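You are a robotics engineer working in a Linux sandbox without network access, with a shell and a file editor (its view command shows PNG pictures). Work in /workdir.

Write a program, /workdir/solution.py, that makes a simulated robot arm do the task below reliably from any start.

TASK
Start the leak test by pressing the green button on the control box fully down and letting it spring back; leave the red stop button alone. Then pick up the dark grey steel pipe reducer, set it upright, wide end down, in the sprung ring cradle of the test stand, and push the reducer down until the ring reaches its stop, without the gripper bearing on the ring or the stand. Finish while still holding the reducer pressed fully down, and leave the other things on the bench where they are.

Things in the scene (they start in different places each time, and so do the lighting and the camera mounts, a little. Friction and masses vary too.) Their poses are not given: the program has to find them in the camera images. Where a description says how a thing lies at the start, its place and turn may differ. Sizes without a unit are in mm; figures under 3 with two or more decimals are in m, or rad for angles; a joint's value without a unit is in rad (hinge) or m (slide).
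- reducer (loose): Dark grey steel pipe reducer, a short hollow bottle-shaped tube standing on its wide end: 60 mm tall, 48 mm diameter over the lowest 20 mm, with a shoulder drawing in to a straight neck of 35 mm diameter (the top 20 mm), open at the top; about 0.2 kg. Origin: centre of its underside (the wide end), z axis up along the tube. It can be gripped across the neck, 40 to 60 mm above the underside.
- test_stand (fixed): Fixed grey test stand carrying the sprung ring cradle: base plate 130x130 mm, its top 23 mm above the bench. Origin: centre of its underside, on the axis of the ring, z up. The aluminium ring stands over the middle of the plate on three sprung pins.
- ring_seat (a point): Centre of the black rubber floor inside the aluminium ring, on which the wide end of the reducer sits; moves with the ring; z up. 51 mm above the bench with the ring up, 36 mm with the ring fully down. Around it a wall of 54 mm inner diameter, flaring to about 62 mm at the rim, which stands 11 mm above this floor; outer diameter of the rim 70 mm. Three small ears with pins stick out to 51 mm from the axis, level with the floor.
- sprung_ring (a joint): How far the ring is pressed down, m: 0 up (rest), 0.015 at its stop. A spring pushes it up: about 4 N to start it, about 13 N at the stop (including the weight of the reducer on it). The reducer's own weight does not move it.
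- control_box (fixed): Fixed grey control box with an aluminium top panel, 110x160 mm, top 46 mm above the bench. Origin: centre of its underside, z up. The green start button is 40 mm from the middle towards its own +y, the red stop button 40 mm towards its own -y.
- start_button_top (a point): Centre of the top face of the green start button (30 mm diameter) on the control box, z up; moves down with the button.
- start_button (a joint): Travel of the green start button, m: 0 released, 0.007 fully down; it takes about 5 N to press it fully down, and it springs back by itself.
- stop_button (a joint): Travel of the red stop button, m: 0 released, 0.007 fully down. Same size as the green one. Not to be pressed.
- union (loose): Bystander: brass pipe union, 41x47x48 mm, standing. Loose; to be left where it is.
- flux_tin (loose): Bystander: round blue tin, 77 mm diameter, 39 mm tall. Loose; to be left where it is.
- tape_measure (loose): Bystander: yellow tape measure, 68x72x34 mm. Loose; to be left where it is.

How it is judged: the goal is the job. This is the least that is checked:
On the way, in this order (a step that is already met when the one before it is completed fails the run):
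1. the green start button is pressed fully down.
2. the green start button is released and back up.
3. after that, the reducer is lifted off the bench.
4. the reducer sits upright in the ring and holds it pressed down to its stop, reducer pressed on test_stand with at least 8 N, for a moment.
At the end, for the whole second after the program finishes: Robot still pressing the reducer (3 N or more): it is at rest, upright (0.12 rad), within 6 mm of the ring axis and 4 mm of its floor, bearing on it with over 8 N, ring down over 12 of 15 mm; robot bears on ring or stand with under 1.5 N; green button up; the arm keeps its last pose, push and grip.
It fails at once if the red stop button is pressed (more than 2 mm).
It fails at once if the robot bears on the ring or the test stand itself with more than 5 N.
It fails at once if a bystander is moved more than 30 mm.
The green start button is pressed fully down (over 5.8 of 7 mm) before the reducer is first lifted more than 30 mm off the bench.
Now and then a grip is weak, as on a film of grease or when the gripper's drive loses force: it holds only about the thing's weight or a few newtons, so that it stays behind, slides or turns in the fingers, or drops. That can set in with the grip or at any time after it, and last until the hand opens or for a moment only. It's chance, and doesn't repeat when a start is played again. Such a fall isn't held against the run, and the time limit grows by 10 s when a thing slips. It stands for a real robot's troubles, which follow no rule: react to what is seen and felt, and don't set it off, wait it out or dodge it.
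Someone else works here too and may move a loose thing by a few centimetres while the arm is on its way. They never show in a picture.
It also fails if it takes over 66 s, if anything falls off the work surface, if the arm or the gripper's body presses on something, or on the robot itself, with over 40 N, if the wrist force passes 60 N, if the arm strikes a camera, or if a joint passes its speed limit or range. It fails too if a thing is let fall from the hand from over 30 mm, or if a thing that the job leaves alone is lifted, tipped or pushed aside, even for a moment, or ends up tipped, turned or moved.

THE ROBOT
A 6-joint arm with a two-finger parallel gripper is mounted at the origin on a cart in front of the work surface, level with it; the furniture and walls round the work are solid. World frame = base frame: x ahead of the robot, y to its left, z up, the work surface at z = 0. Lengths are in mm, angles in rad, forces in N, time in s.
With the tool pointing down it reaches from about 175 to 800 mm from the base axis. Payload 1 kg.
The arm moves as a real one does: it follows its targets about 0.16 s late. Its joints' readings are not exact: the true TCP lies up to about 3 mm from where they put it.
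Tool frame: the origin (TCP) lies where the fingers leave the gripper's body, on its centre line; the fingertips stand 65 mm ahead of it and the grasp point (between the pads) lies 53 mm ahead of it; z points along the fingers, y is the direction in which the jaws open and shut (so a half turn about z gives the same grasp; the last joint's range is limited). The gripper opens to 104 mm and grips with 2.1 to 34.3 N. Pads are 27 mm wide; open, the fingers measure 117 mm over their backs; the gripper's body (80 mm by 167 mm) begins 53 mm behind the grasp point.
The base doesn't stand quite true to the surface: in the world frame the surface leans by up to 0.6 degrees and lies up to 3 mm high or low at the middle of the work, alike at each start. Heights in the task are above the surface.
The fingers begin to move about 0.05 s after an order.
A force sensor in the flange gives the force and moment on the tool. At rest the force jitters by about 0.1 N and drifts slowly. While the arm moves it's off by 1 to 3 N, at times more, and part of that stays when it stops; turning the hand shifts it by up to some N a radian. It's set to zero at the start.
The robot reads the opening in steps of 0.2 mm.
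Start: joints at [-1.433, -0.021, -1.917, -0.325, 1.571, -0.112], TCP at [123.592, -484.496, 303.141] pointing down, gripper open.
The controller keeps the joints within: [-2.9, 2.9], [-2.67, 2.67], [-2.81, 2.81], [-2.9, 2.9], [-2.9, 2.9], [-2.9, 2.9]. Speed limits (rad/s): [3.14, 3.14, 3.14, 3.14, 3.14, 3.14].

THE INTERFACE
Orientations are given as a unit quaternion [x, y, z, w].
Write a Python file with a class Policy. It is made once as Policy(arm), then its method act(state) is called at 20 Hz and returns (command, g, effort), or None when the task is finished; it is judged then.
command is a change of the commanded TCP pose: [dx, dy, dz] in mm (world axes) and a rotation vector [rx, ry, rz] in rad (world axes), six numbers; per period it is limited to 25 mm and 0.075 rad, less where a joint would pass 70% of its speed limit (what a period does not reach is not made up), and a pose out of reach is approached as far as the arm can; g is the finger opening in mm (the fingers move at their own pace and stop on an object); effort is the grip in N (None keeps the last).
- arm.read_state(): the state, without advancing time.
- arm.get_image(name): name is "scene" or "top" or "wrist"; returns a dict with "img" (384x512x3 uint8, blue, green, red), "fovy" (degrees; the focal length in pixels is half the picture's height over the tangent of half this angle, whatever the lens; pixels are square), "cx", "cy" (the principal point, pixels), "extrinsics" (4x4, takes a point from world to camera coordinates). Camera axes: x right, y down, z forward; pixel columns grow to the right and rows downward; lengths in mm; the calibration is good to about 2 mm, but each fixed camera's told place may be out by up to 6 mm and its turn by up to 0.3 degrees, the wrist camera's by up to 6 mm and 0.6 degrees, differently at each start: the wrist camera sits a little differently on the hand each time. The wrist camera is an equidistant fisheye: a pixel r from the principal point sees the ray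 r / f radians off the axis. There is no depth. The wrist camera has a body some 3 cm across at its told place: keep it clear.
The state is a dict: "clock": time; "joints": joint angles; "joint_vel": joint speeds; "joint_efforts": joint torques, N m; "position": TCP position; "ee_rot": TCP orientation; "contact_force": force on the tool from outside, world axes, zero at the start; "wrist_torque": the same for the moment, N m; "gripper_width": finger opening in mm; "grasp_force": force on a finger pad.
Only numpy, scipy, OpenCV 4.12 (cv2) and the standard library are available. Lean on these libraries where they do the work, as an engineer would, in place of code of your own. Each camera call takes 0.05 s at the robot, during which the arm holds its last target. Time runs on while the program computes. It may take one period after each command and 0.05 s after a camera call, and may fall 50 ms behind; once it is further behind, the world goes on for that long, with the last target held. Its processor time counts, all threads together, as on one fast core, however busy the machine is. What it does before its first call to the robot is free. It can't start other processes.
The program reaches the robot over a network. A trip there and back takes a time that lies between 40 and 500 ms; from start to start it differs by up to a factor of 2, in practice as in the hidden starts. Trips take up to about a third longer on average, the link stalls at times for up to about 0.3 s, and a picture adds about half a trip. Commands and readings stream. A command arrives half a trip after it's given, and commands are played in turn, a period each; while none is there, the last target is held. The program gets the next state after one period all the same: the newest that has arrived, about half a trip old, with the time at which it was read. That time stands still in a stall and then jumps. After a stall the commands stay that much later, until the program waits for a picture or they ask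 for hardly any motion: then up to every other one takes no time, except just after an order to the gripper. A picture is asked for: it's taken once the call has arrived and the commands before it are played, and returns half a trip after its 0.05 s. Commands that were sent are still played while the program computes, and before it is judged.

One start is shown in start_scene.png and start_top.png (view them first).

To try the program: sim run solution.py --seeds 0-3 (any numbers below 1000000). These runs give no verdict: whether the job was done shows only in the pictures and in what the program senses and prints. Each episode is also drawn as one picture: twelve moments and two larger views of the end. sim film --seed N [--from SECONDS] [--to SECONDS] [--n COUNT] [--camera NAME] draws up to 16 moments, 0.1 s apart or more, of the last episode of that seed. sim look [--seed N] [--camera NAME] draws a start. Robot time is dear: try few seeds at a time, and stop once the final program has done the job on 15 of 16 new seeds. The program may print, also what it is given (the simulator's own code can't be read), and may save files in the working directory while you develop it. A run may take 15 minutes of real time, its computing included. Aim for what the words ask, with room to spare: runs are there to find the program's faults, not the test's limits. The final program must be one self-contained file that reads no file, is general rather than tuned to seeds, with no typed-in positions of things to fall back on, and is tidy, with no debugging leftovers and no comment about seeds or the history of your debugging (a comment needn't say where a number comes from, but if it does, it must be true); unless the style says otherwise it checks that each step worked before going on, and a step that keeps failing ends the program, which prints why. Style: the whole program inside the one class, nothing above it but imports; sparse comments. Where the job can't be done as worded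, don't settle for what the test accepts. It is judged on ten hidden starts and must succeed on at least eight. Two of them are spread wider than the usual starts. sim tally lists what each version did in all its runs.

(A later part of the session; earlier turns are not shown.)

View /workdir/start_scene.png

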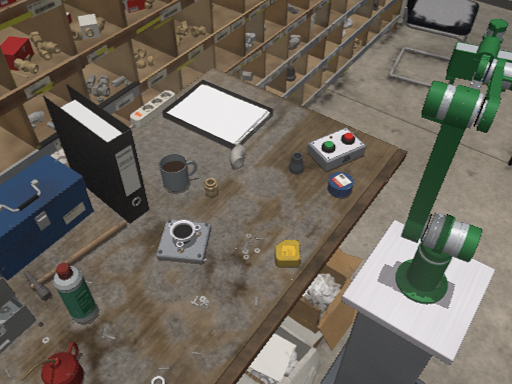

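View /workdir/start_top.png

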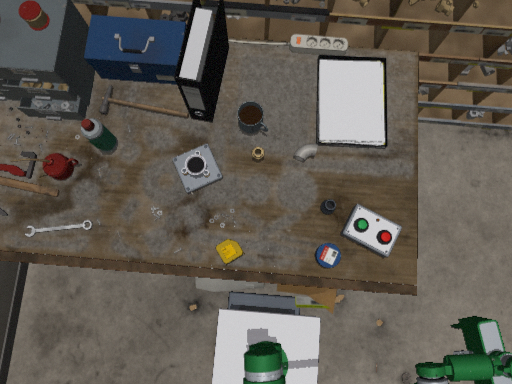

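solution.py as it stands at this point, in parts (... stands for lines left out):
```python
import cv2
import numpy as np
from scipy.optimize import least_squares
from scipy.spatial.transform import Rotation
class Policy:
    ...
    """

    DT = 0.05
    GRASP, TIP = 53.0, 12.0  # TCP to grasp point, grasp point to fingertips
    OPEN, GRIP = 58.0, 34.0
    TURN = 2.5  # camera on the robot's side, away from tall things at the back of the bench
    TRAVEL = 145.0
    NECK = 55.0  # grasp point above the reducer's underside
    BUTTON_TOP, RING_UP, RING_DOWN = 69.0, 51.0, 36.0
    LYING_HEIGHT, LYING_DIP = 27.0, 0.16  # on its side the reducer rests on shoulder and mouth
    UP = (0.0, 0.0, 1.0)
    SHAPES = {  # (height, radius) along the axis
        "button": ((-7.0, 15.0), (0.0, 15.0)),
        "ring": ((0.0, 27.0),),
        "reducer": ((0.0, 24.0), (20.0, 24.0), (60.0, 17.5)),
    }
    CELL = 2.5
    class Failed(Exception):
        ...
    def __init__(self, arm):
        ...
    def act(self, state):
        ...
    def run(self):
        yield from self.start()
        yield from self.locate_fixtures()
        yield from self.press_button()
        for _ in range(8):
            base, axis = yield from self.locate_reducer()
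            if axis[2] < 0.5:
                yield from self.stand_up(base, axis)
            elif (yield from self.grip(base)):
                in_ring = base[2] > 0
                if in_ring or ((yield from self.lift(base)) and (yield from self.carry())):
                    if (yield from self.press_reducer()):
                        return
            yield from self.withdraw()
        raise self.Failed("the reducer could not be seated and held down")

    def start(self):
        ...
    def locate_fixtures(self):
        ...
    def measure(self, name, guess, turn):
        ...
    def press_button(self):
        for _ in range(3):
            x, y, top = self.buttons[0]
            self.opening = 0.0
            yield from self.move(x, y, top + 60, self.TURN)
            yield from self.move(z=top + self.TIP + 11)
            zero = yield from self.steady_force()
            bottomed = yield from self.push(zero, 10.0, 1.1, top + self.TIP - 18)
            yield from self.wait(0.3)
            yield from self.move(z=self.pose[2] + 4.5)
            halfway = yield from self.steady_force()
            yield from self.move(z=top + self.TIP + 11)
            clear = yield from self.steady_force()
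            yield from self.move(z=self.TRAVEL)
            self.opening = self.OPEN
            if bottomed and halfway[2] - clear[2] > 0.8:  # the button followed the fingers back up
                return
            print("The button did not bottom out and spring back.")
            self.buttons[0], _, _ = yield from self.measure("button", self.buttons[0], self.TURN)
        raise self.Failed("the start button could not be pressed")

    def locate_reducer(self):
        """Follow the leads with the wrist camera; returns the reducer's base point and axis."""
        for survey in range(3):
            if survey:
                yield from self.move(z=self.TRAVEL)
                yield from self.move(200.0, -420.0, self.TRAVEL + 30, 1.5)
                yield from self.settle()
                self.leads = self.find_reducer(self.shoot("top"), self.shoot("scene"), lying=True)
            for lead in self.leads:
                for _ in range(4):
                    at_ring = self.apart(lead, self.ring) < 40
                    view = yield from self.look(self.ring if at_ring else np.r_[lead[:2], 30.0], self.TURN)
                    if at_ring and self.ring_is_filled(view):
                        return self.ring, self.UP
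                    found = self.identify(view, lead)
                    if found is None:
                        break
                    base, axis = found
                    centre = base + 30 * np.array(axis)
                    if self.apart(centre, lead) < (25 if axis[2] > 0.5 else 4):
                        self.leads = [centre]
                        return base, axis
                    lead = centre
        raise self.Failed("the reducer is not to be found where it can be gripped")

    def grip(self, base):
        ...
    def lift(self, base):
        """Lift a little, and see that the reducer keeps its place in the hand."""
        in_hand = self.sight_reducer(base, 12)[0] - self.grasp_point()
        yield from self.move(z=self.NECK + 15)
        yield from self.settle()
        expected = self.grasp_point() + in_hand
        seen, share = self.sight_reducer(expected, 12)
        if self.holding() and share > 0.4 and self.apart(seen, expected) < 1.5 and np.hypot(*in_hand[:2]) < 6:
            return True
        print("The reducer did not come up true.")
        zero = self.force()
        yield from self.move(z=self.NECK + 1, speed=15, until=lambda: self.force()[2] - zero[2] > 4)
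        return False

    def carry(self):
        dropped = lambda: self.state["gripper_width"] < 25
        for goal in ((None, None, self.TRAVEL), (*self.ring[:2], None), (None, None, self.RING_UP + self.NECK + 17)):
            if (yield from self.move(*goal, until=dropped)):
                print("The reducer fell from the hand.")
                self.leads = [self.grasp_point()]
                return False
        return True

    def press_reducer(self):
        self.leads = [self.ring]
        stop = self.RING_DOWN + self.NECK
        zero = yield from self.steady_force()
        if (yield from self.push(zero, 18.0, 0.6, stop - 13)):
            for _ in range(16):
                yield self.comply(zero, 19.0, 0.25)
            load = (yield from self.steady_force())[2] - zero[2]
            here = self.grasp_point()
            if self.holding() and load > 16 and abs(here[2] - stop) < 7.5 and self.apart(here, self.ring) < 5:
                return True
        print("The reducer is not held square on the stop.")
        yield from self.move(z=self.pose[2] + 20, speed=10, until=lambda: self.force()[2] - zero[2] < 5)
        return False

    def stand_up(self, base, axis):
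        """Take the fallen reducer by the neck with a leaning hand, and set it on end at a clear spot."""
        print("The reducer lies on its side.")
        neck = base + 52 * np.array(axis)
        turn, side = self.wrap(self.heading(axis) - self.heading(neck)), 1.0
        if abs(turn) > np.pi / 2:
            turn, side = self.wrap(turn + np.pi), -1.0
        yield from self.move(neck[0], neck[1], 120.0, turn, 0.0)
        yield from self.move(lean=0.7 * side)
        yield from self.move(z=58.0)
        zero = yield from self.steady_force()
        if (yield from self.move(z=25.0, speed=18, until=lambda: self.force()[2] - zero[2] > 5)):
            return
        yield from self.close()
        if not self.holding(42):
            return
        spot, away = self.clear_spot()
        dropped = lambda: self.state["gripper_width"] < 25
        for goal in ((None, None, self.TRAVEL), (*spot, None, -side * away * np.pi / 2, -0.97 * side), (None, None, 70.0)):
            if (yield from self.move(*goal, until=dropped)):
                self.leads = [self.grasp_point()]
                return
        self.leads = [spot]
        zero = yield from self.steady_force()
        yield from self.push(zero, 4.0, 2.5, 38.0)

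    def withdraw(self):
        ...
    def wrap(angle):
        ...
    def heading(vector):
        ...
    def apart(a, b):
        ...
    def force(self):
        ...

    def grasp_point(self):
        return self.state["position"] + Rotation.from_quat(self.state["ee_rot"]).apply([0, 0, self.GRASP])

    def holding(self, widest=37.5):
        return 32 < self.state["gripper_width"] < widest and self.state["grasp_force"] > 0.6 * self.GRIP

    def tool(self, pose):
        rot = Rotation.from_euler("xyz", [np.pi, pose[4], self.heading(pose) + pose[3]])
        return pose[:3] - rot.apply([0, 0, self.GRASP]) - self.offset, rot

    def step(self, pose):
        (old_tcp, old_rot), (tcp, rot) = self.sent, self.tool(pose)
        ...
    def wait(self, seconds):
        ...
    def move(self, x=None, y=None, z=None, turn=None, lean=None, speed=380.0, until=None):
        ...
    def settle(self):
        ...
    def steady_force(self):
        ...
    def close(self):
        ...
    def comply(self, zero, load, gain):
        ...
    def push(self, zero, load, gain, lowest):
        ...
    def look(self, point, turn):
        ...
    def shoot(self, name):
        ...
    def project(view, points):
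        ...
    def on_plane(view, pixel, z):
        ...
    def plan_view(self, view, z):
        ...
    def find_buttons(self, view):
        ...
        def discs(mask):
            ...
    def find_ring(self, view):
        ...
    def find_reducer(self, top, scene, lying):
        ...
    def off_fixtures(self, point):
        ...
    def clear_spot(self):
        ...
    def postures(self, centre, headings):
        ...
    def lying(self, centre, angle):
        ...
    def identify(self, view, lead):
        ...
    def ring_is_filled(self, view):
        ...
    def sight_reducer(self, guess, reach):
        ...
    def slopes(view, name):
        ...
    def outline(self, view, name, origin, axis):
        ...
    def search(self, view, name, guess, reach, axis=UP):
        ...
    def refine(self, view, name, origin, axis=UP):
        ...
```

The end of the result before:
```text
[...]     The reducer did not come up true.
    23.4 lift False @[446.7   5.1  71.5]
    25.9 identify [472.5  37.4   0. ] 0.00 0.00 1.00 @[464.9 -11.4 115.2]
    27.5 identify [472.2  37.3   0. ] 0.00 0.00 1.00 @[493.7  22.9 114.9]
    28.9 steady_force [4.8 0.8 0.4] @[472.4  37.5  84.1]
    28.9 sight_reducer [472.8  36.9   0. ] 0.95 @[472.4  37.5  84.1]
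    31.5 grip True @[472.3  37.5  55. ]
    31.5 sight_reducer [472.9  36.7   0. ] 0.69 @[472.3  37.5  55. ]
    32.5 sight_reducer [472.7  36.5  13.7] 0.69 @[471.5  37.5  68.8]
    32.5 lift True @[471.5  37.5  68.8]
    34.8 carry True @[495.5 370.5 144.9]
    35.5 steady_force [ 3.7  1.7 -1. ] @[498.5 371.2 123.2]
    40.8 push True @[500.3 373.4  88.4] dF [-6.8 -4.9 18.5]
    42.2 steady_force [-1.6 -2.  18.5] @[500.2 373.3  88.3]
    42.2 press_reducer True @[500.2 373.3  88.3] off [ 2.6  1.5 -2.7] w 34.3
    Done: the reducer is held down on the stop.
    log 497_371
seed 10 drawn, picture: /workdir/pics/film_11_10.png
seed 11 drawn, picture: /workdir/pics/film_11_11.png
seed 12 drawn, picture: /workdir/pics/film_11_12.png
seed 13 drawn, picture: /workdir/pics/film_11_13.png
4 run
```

```bash
cd /workdir; cat > v.py <<'E'
import pickle,numpy as np,cv2,sys
np.set_printoptions(precision=1,suppress=True,linewidth=200)
V,T,ring,b=pickle.load(open(f'd/run_{sys.argv[1]}.pkl','rb'));T=np.array(T);a,z=map(float,sys.argv[2:4])
I=[cv2.putText(v['img'].copy(),'%.1f'%t,(5,20),0,.7,(0,0,255),2) for n,t,v in V if a<=t<=z]
I+=[I[0]*0]*(-len(I)%4)
cv2.imwrite('m.png',np.vstack([np.hstack(I[i:i+4]) for i in range(0,len(I),4)]))
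if len(sys.argv)>4:print(T[(T[:,0]>float(sys.argv[4]))&(T[:,0]<float(sys.argv[5]))][:,[0,1,2,3,6,7,8,9,10,11,12,13]])
E
python3 v.py 497_371 17 29 21.5 24.6; sim film --seed 13 --from 21.8 --to 24.8 --n 16 --camera wrist
```

View /workdir/m.png

```text
[[ 21.5 445.3   3.8  55.  445.4   3.7  55.3   4.8   1.1   0.7  53.4   0. ]
 [ 21.6 445.3   3.8  55.  445.4   3.7  55.2   4.9   1.2   1.   42.4   0. ]
 [ 21.6 445.3   3.8  55.  445.5   3.8  55.2   4.6   1.1   1.3  34.3  34. ]
 [ 21.7 445.3   3.8  55.  445.5   3.8  55.2   4.7   1.4   1.4  34.3  34. ]
 [ 21.7 445.3   3.8  55.  445.5   3.8  55.2   4.3   1.3   1.6  34.3  34. ]
 [ 21.8 445.3   3.8  55.  445.5   3.8  55.2   4.4   1.4   1.7  34.3  34. ]
 [ 21.8 445.3   3.8  55.  445.5   3.8  55.2   4.5   1.2   1.9  34.3  34. ]
 [ 21.9 445.3   3.8  56.7 445.5   3.8  55.2   4.5   1.3   1.9  34.3  34. ]
 [ 22.2 445.3   3.8  60.6 445.5   3.8  55.2   5.1   1.1   1.8  34.6  12.6]
 [ 22.3 445.3   3.8  64.4 445.5   3.8  55.1   4.9   1.2   1.9  34.6  12.6]
 [ 22.3 445.3   3.8  68.3 445.5   3.8  55.2   5.1   1.2   1.9  34.6  12.6]
 [ 22.4 445.3   3.8  70.  445.5   3.8  55.1   4.9   1.5   1.9  34.6  12.6]
 [ 22.4 445.3   3.8  70.  445.5   3.8  55.2   5.5   1.2   1.9  34.6  12.6]
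 [ 22.5 445.3   3.8  70.  444.6   3.8  55.2   4.8   0.7  -0.7  34.6  12.6]
 [ 22.5 445.3   3.8  70.  443.9   3.7  56.6   4.5   1.2  -0.3  34.6  12.6]
 [ 22.6 445.3   3.8  70.  443.4   3.9  59.    4.2   1.5  -1.   34.6  12.6]
 [ 22.6 445.3   3.8  70.  443.5   3.8  62.    3.8   0.6  -1.3  34.6  12.6]
 [ 22.7 445.3   3.8  70.  443.9   3.6  64.8   4.7   0.6  -1.5  34.3  12.6]
 [ 22.7 445.3   3.8  70.  444.3   3.4  66.8   5.5   1.3  -1.3  34.1  12.6]
 [ 22.8 445.3   3.8  70.  444.5   3.4  67.9   5.3   1.2  -0.8  33.9  12.6]
 [ 22.8 445.3   3.8  70.  444.6   3.3  68.6   5.5   1.5  -0.8  33.7  12.6]
 [ 22.9 445.3   3.8  69.9 444.7   3.4  69.    5.3   1.6  -0.6  33.5  12.6]
 [ 23.4 445.3   3.8  69.7 446.7   5.2  71.5   4.4   2.    2.4   0.4   1.3]
 [ 23.4 445.3   3.8  69.7 446.7   5.1  71.5   4.3   1.8   3.5   0.4   1.7]
 [ 23.5 445.3   3.8  69.7 446.7   4.9  71.5   4.1   2.3   4.4   0.4   2. ]
 [ 23.5 445.3   3.8  69.7 446.7   4.7  71.5   3.8   2.5   5.1   0.4   2.3]
 [ 23.6 445.3   3.8  69.7 446.7   4.4  71.5   4.3   1.9   5.1   0.4   2.3]
 [ 23.6 445.3   3.8  69.7 446.7   4.4  71.5   4.2   2.2   5.9   0.4   2.7]
 [ 23.7 445.3   3.8  69.7 446.7   4.3  71.5   4.    2.4   6.4   0.4   3. ]
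 [ 23.7 445.3   3.8  69.7 446.7   4.3  71.5   4.    2.5   6.6   0.4   3.2]
 [ 23.8 445.3   3.8  69.7 446.7   4.3  71.5   3.9   2.4   6.8   0.4   3.2]
 [ 23.8 445.3   3.8  69.7 446.8   4.3  71.5   3.9   2.6   6.7   0.4   3.2]
 [ 23.9 445.3   3.8  69.7 446.7   4.3  71.5   3.9   2.5   6.9   0.4   3.3]
 [ 23.9 445.3   3.8  69.7 446.7   4.3  71.5   3.7   2.3   6.9   0.4   3.3]
 [ 24.  445.3   3.8  69.7 446.7   4.3  71.5   3.8   2.3   6.8   0.4   3.3]
 [ 24.  445.3   3.8  69.7 446.8   4.3  71.5   3.9   2.3   6.8   0.4   3.3]
 [ 24.1 445.3   3.8  69.7 446.5   3.2  71.4   3.4   0.5   6.7   5.1   3.7]
 [ 24.1 445.3   3.8  69.7 446.5   1.   71.5   3.4   0.7   6.6  16.1   3.6]
 [ 24.2 445.3   3.8  69.7 446.5  -0.8  71.5   2.6  -1.4   6.4  26.9   3.1]
 [ 24.2 445.3   3.8  69.7 446.5  -0.5  71.5   3.5  -0.7   6.1  43.2   3.2]
 [ 24.3 445.3   3.8  69.7 446.5  -0.3  71.5   3.6   0.5   6.1  51.7   3.2]
 [ 24.3 445.3   3.8  69.7 446.5  -0.4  71.5   3.7  -0.3   6.5  55.8   3.2]
 [ 24.4 445.3   3.8  69.7 446.5  -0.4  71.5   3.5  -0.3   6.4  57.5   3.2]
 [ 24.4 445.3   3.8  71.5 446.5  -0.4  71.5   3.5  -0.6   6.3  57.7   3.2]
 [ 24.5 445.3   3.8  76.7 446.5  -0.4  71.5   3.4  -0.6   6.5  57.9   3.2]
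 [ 24.5 445.3   3.8  85.4 446.5  -0.5  71.5   3.4  -0.5   6.4  57.9   3.2]
 [ 24.6 445.3   3.8  94.2 446.5  -0.5  71.5   3.6  -0.4   6.5  57.9   3.2]]
picture: /workdir/pics/part_0_13.png
```

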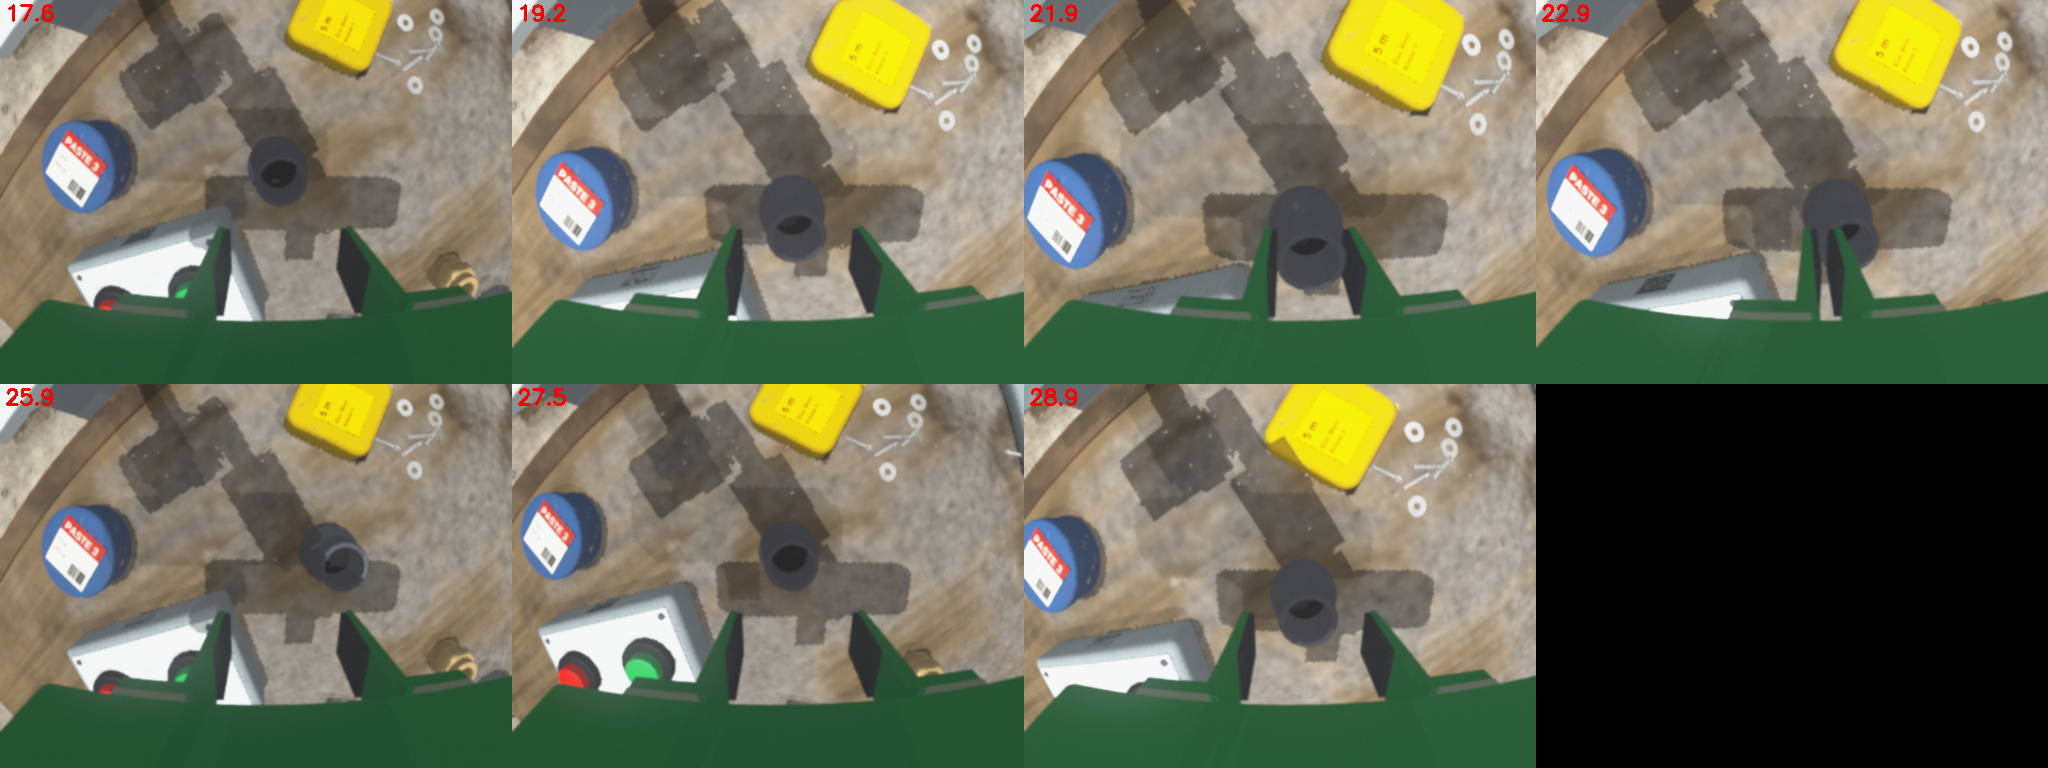

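```bash
cd /workdir; python3 - <<'E'
s=open('solution.py').read()
def rep(a,b):
    global s
    assert a in s,a
    s=s.replace(a,b)
rep("NECK = 55.0","NECK = 54.0")
rep("""        yield from self.move(z=self.NECK + 15)
        yield from self.settle()
""","""        yield from self.move(z=self.NECK + 9, until=lambda: not self.holding())
        yield from self.settle()
""")
rep("""        if self.holding() and share > 0.4 and self.apart(seen, expected) < 1.5 and np.hypot(*in_hand[:2]) < 6:
            return True
        print("The reducer did not come up true.")
        zero = self.force()
        yield from self.move(z=self.NECK + 1, speed=15, until=lambda: self.force()[2] - zero[2] > 4)
        return False
""","""        if self.holding() and share > 0.4 and self.apart(seen, expected) < 1.5 and np.hypot(*in_hand[:2]) < 6:
            if not (yield from self.move(z=self.TRAVEL, until=lambda: not self.holding())):
                return True
        print("The reducer did not come up true.")
        yield from self.move(z=min(self.pose[2], self.NECK + 20), until=self.empty)
        if not self.empty():
            zero = self.force()
            yield from self.move(z=self.NECK + 1, speed=18, until=lambda: self.empty() or self.force()[2] - zero[2] > 5)
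        return False
""")
rep('"""Lift a little, and see that the reducer keeps its place in the hand."""','"""Lift a little, see that the reducer keeps its place in the hand, then lift it clear."""')
rep("""        dropped = lambda: self.state["gripper_width"] < 25
        for goal in ((None, None, self.TRAVEL), (*self.ring[:2], None), (None, None, self.RING_UP + self.NECK + 17)):
            if (yield from self.move(*goal, until=dropped)):
                print("The reducer fell from the hand.")
                self.leads = [self.grasp_point()]
                return False
        return True
""","""        for goal in goals:
            if (yield from self.move(*goal, until=self.empty)):
                print("The reducer fell from the hand.")
                self.leads = [self.grasp_point()]
                return False
        return True
""")
rep("def carry(self):","def carry(self, *goals):")
rep("""        dropped = lambda: self.state["gripper_width"] < 25
        for goal in ((None, None, self.TRAVEL), (*spot, None, -side * away * np.pi / 2, -0.97 * side), (None, None, 70.0)):
            if (yield from self.move(*goal, until=dropped)):
                self.leads = [self.grasp_point()]
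                return
        self.leads = [spot]
        zero = yield from self.steady_force()
        yield from self.push(zero, 4.0, 2.5, 38.0)
""","""        erect = (*spot, self.TRAVEL, -side * away * np.pi / 2, -0.97 * side)
        if (yield from self.carry((*neck[:2], self.TRAVEL), erect, (*spot, 70.0))):
            self.leads = [spot]
            zero = yield from self.steady_force()
            yield from self.push(zero, 4.0, 2.5, 38.0)
""")
rep("""        for _ in range(8):
            base""","""        to_ring = [(*self.ring[:2], z) for z in (self.TRAVEL, self.RING_UP + self.NECK + 17)]
        for _ in range(8):
            base""")
rep("self.carry())","self.carry(*to_ring))")
rep("""        yield from self.settle()
        self.opening = self.OPEN
        yield from self.wait(self.lag + 0.3)
        yield from self.move(z=max(self.TRAVEL, self.pose[2]))
""","""        yield from self.settle()
        if not self.empty():
            self.opening = self.OPEN
            yield from self.wait(0.4)
        yield from self.move(z=self.TRAVEL)
        self.opening = self.OPEN
""")
rep("""    def tool(self""","""    def empty(self):
        return self.state["gripper_width"] < 25

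    def tool(self""")
rep("self.push(zero, 10.0, 1.1, top","self.push(zero, 9.0, 1.0, top")
rep("""            yield from self.wait(0.3)
            yield from self.move(z=self.pose[2] + 4.5)
""","""            yield from self.settle()
            yield from self.move(z=self.grasp_point()[2] + 3.5)
""")
rep("self.push(zero, 18.0, 0.6,","self.push(zero, 19.0, 0.6,")
rep("self.comply(zero, 19.0, 0.25)","self.comply(zero, 21.0, 0.25)")
rep("""            here = self.grasp_point()
            if self.holding() and load > 16 and abs(here[2] - stop) < 7.5 and self.apart(here, self.ring) < 5:
""","""            seated = abs(self.grasp_point()[2] - stop) < 7.5 and self.apart(self.pose, self.ring) < 5
            if self.holding() and load > 17 and seated:
""")
open('solution.py','w').write(s)
E
sed -i "s/x=' off %s w %.1f'%(s.grasp_point()-s.ring+\[0,0,15-55\],/x=' cmd %s off %s w %.1f'%(s.pose[:2]-s.ring[:2],s.grasp_point()-s.ring+[0,0,15-54],/" hook.txt
cat > drop.txt <<'E'

Logged=Policy
class Policy(Logged):
    n=None
    def carry(s,*g):
        if s.n is None:s.n=0;s.at=int(abs(s.ring[0]*7))%8+3
        return (yield from super().carry(*g))
    def act(s,st):
        r=super().act(st)
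        if s.n is not None and r is not None:
            s.n+=1
            if s.at<=s.n<s.at+3:return r[0],45.0,r[2]
        return r
E
cat solution.py hook.txt drop.txt > devdrop.py; sim run devdrop.py --seeds 14-16 | grep -v steady
```

```text
seed 14: ran (41.89 s, 0.2 s of it while the program computed)
  peaks (forces smoothed over 0.04 s; joint_speed as a share of its limit): {'wrist_N': 22.64, 'joint_speed': 0.42}
  printed:
    7.8 locate_fixtures None @[649.5 343.7 136.3] shift [1.4 2.7 0.8] lag 0.22
    13.3 push True @[ 509.7 -264.4   76.1] dF [-7.4  4.  10.2]
    15.7 press_button None @[ 509.6 -264.3  117.3]
    17.3 identify [481.5  90.6   0. ] 0.00 0.00 1.00 @[502.4  86.5 115.5]
    18.6 sight_reducer [483.6  90.2   0. ] 0.91 @[482.2  90.4  84.2]
    21.1 grip True @[482.   90.3  54.1]
    21.1 sight_reducer [483.3  89.7   0. ] 0.66 @[482.   90.3  54.1]
    21.9 sight_reducer [482.9  89.6   7.4] 0.64 @[481.   90.2  61.5]
    22.8 lift True @[482.3  90.4 110.2]
    The reducer fell from the hand.
    23.7 carry False @[573.1 238.6 147.9]
    25.4 identify [541.  194.7   0. ] 0.00 0.00 1.00 @[598.1 232.5 114.9]
    26.7 identify [541.1 195.1   0. ] 0.00 0.00 1.00 @[565.6 187.1 115. ]
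    27.9 sight_reducer [541.2 195.2   0. ] 0.94 @[541.5 193.6  84.2]
    30.4 grip True @[540.9 195.2  54.1]
    30.4 sight_reducer [541.1 195.1   0. ] 0.67 @[540.9 195.2  54.1]
    31.2 sight_reducer [540.9 194.5   6.9] 0.62 @[539.8 194.6  61. ]
    32.1 lift True @[541.3 195.  110.5]
    33.3 carry True @[628.6 340.  140.7]
    39.2 push True @[633.3 339.8  89. ] dF [-8.1 -4.7 19.4]
    40.5 press_reducer True @[633.2 339.8  89. ] cmd [-1.5 -0.5] off [ 2.5  0.7 -1. ] w 34.3
    Done: the reducer is held down on the stop.
    log 630_339
seed 15: ran (62.58 s, 0.37 s of it while the program computed)
  peaks (forces smoothed over 0.04 s; joint_speed as a share of its limit): {'wrist_N': 22.43, 'joint_speed': 0.41}
  printed:
    7.8 locate_fixtures None @[557.1 388.6 154.3] shift [-5.2  1.8  0.5] lag 0.21
    12.3 push True @[536.5 386.6  70.6] dF [-5.9 -4.5  9. ]
    14.6 press_button None @[536.3 386.8 118.5]
    16.4 identify [489.4 -24.4   0. ] 0.00 0.00 1.00 @[507.3 -34.4 116. ]
    17.6 sight_reducer [489.9 -24.4   0. ] 0.84 @[489.8 -24.9  84.2]
    20.1 grip True @[489.8 -24.6  54.1]
    20.1 sight_reducer [489.8 -24.5   0. ] 0.67 @[489.8 -24.6  54.1]
    20.9 sight_reducer [489.1 -25.3   7.2] 0.66 @[488.4 -24.8  61.3]
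    21.7 lift True @[490.  -25.  111.7]
    The reducer fell from the hand.
    22.3 carry False @[482.9 -83.1 147.3]
    23.8 identify None @[ 500.2 -100.9  115.3]
    30.2 identify [482.9  22.1  27. ] [-0.1  1.  -0.2] @[498.4  41.9 114.9]
    31.1 identify [482.7  22.2  27. ] [-0.1  1.  -0.2] @[501.5  38.9 114.9]
    The reducer lies on its side.
    41.2 carry True @[491.1  96.3 104.3]
    43.6 push True @[491.   97.5  51.3] dF [-1.  -0.5  4.6]
    43.6 stand_up None @[491.   97.5  51.3]
    47.9 identify [489.6 104.9   0. ] 0.00 0.00 1.00 @[512.2  86.1 114.9]
    49.3 sight_reducer [489.9 104.9   0. ] 0.84 @[489.9 103.7  84. ]
    51.8 grip True @[489.7 104.9  54.1]
    51.8 sight_reducer [489.8 104.8   0. ] 0.67 @[489.7 104.9  54.1]
    52.7 sight_reducer [489.2 104.4   7.1] 0.69 @[488.4 104.6  61.2]
    53.5 lift True @[490.  104.3 111.7]
    55.2 carry True @[ 446.  -294.2  139.8]
    59.9 push True @[ 447.  -295.4   93.6] dF [-8.8  6.4 19.2]
    61.2 press_reducer True @[ 446.8 -295.2   93.5] cmd [-1.7  0.9] off [ 1.  -1.   3.5] w 34.3
    Done: the reducer is held down on the stop.
    log 445_-294
seed 16: ran (48.38 s)
  peaks (forces smoothed over 0.04 s; joint_speed as a share of its limit): {'wrist_N': 21.44, 'joint_speed': 0.41}; upsets: ['reducer was moved 20 mm at 5.9 s']
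  printed:
    7.4 locate_fixtures None @[604.4 269.7 136.3] shift [0.1 4.5 1.3] lag 0.20
    12.8 push True @[ 488.1 -297.1   76.4] dF [-6.   3.3  9.4]
    15.1 press_button None @[ 488.1 -297.   120.6]
    16.7 identify [483.4  71.5   0. ] 0.00 0.00 1.00 @[479.3  62.  116. ]
    17.6 identify [483.   71.3   0. ] 0.00 0.00 1.00 @[505.3  59.7 114.9]
    18.8 sight_reducer [483.3  71.2   0. ] 0.92 @[483.6  71.4  84.4]
    21.3 grip True @[483.5  71.4  54.2]
    21.3 sight_reducer [483.2  70.8   0. ] 0.70 @[483.5  71.4  54.2]
    22.1 sight_reducer [480.7  71.1   7.4] 0.73 @[482.3  71.   61.6]
    The reducer did not come up true.
    22.9 lift False @[484.5  71.2  59.3]
    25.2 identify [485.4  71.2   0. ] 0.00 0.00 1.00 @[505.3  59.2 115.3]
    26.4 sight_reducer [485.7  71.1   0. ] 0.89 @[485.8  71.4  84.1]
    28.8 grip True @[485.7  71.4  54. ]
    28.8 sight_reducer [485.6  70.7   0. ] 0.69 @[485.7  71.4  54. ]
    29.6 sight_reducer [484.8  70.5   6.9] 0.69 @[484.2  71.3  60.9]
    30.4 lift True @[486.   71.1 114.5]
    The reducer fell from the hand.
    31.3 carry False @[556.2 216.2 147.9]
    32.8 identify [538.1 160.1   0. ] 0.00 0.00 1.00 @[581.  209.  115.2]
    33.8 identify [538.4 160.7   0. ] 0.00 0.00 1.00 @[562.3 151.  114.9]
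    35.0 sight_reducer [538.7 160.6   0. ] 0.91 @[538.9 160.   84.2]
    37.5 grip True @[538.5 161.   54. ]
    37.5 sight_reducer [538.6 160.3   0. ] 0.70 @[538.5 161.   54. ]
    38.2 sight_reducer [537.8 159.8   6.4] 0.69 @[537.  160.4  60.4]
    39.0 lift True @[538.9 160.9 114.7]
    40.1 carry True @[582.  278.  138.4]
    45.7 push True @[585.4 278.   89. ] dF [-8.  -3.4 19.3]
    47.0 press_reducer True @[585.3 278.   89. ] cmd [-1.4 -0.2] off [ 2.5  0.8 -1. ] w 34.3
    Done: the reducer is held down on the stop.
    log 582_277
seed 14 drawn, picture: /workdir/pics/film_14_14.png
seed 15 drawn, picture: /workdir/pics/film_14_15.png
seed 16 drawn, picture: /workdir/pics/film_14_16.png
3 run
```

```bash
cd /workdir; python3 v.py 582_277 21 23 21 23; cp m.png m2.png; python3 v.py 445_-294 22 48;  sim film --seed 15 --from 32 --to 47 --n 16
```

View /workdir/m.png

View /workdir/m2.png

```text
[[ 21.  483.   71.3  54.  483.4  71.2  54.2  -2.6   3.8   0.8  38.2   0. ]
 [ 21.1 483.   71.3  54.  483.5  71.4  54.2  -2.5   4.3   0.9  34.3  34. ]
 [ 21.1 483.   71.3  54.  483.5  71.4  54.2  -2.4   4.2   1.4  34.3  34. ]
 [ 21.2 483.   71.3  54.  483.5  71.4  54.2  -2.6   4.4   1.3  34.3  34. ]
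 [ 21.2 483.   71.3  54.  483.5  71.4  54.2  -2.8   4.2   1.4  34.3  34. ]
 [ 21.3 483.   71.3  55.6 483.5  71.4  54.2  -2.9   4.4   1.5  34.3  34. ]
 [ 21.5 483.   71.3  58.5 483.5  71.4  54.2  -2.9   4.2   1.9  34.3  34. ]
 [ 21.6 483.   71.3  61.4 483.5  71.4  54.2  -3.    4.3   1.9  34.3  34. ]
 [ 21.6 483.   71.3  63.  483.5  71.4  54.2  -2.6   4.4   1.9  34.3  34. ]
 [ 21.7 483.   71.3  63.  483.4  71.4  54.2  -1.7   4.6   1.5  34.3  34. ]
 [ 21.7 483.   71.3  63.  482.5  71.3  54.3  -2.    4.5  -0.9  34.3  34. ]
 [ 21.8 483.   71.3  63.  481.8  70.9  55.1  -2.2   3.8  -2.2  34.3  34. ]
 [ 21.8 483.   71.3  63.  481.7  70.6  57.   -3.2   4.3  -1.   34.3  34. ]
 [ 21.9 483.   71.3  63.  481.5  70.7  58.4  -2.7   5.2  -0.8  34.6  21.5]
 [ 21.9 483.   71.3  63.  481.6  70.9  59.6  -2.1   4.4  -2.6  34.1  34. ]
 [ 22.  483.   71.3  63.  481.6  71.   60.3  -3.6   4.2  -2.1  34.1  34. ]
 [ 22.  483.   71.3  63.  482.   71.   61.1  -3.    3.8  -2.3  34.1  34. ]
 [ 22.1 483.   71.3  63.  482.3  71.   61.6  -3.    3.8  -2.2  34.1  34. ]
 [ 22.3 483.   71.3  62.8 483.1  71.   62.7  -2.6   4.2  -1.9  34.1  34. ]
 [ 22.4 483.   71.3  62.4 483.2  71.   62.8  -3.1   4.   -2.2  34.1  34. ]
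 [ 22.4 483.   71.3  61.6 483.2  71.   62.9  -3.    3.8  -2.3  34.1  34. ]
 [ 22.5 483.   71.3  60.7 483.3  71.1  62.9  -3.    3.5  -2.6  34.1  34. ]
 [ 22.5 483.   71.3  59.9 483.3  71.1  62.9  -3.1   3.6  -2.7  34.1  34. ]
 [ 22.6 483.   71.3  59.  483.3  71.1  62.9  -2.9   3.8  -2.7  34.1  34. ]
 [ 22.6 483.   71.3  58.1 483.4  71.1  63.1  -3.1   4.   -3.1  34.1  34. ]
 [ 22.7 483.   71.3  57.3 483.8  71.1  63.1  -3.    3.9  -2.4  34.1  34. ]
 [ 22.7 483.   71.3  56.4 483.9  71.1  62.6  -3.    4.2  -1.9  34.1  34. ]
 [ 22.8 483.   71.3  55.6 484.1  71.1  61.9  -2.6   4.3  -2.3  34.1  34. ]
 [ 22.8 483.   71.3  55.2 484.2  71.2  61.   -2.4   4.4  -2.2  34.1  34. ]
 [ 22.9 483.   71.3  55.  484.4  71.2  60.2  -2.    4.1  -2.5  34.1  34. ]
 [ 22.9 483.   71.3  55.  484.5  71.2  59.3  -2.4   4.1  -2.   34.1  34. ]
 [ 23.  483.   71.3  55.  484.5  71.2  58.4  -2.7   4.2  -1.4  34.1  34. ]]
picture: /workdir/pics/part_1_15.png
```

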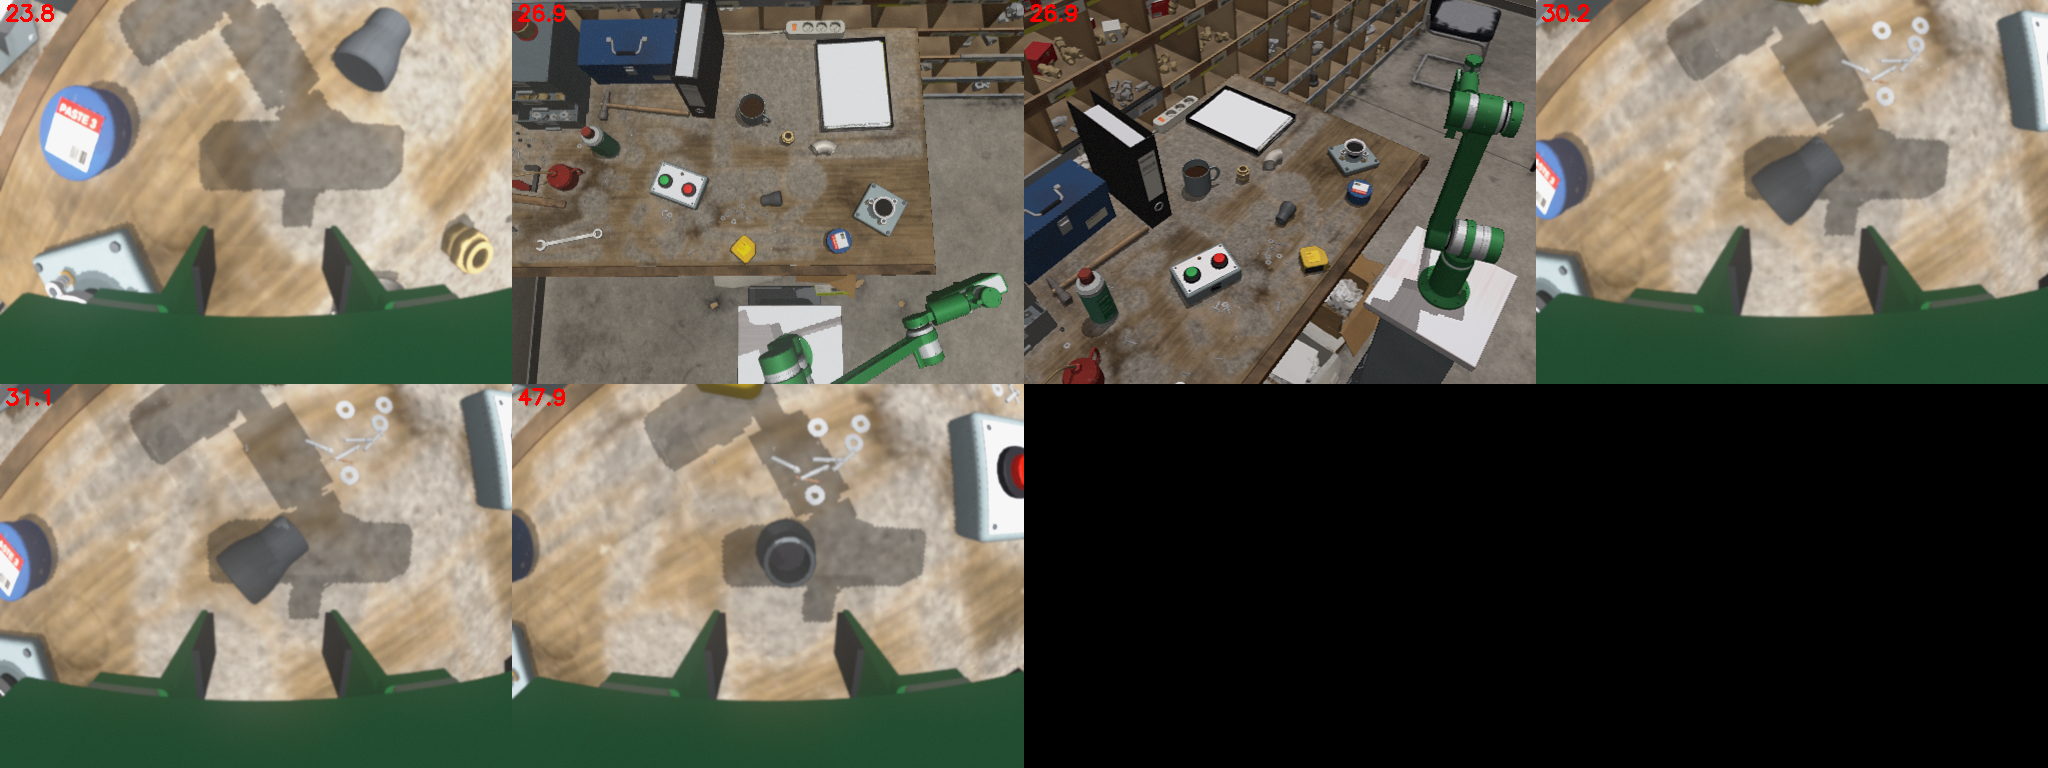

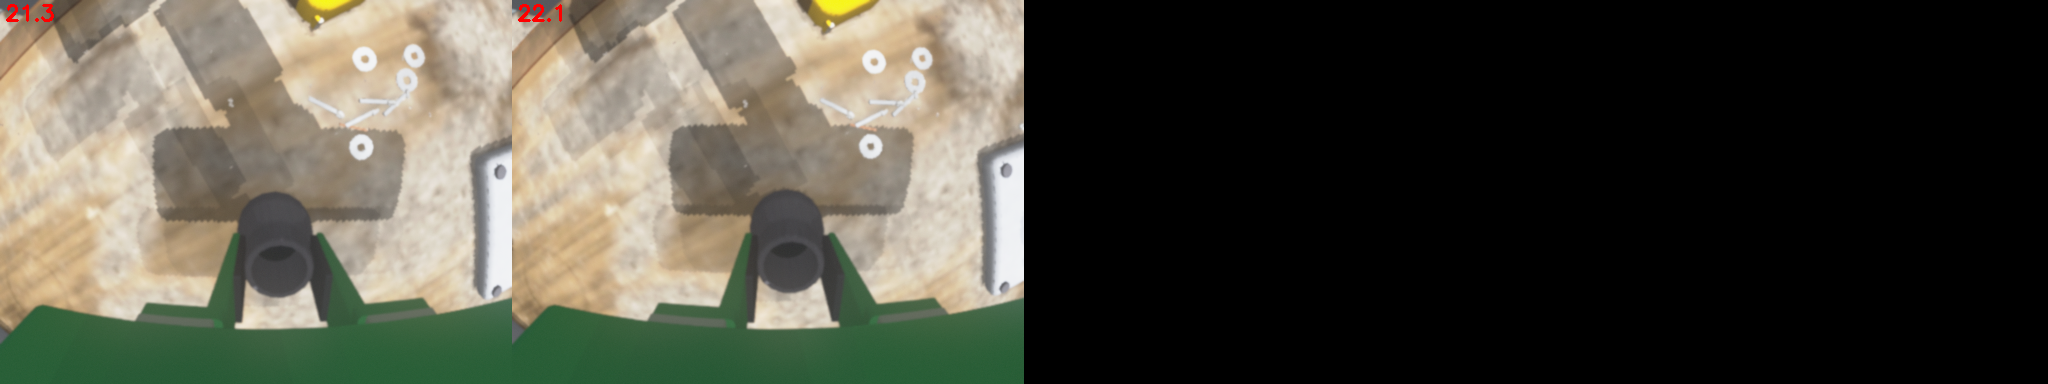

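View /workdir/pics/part_1_15.png

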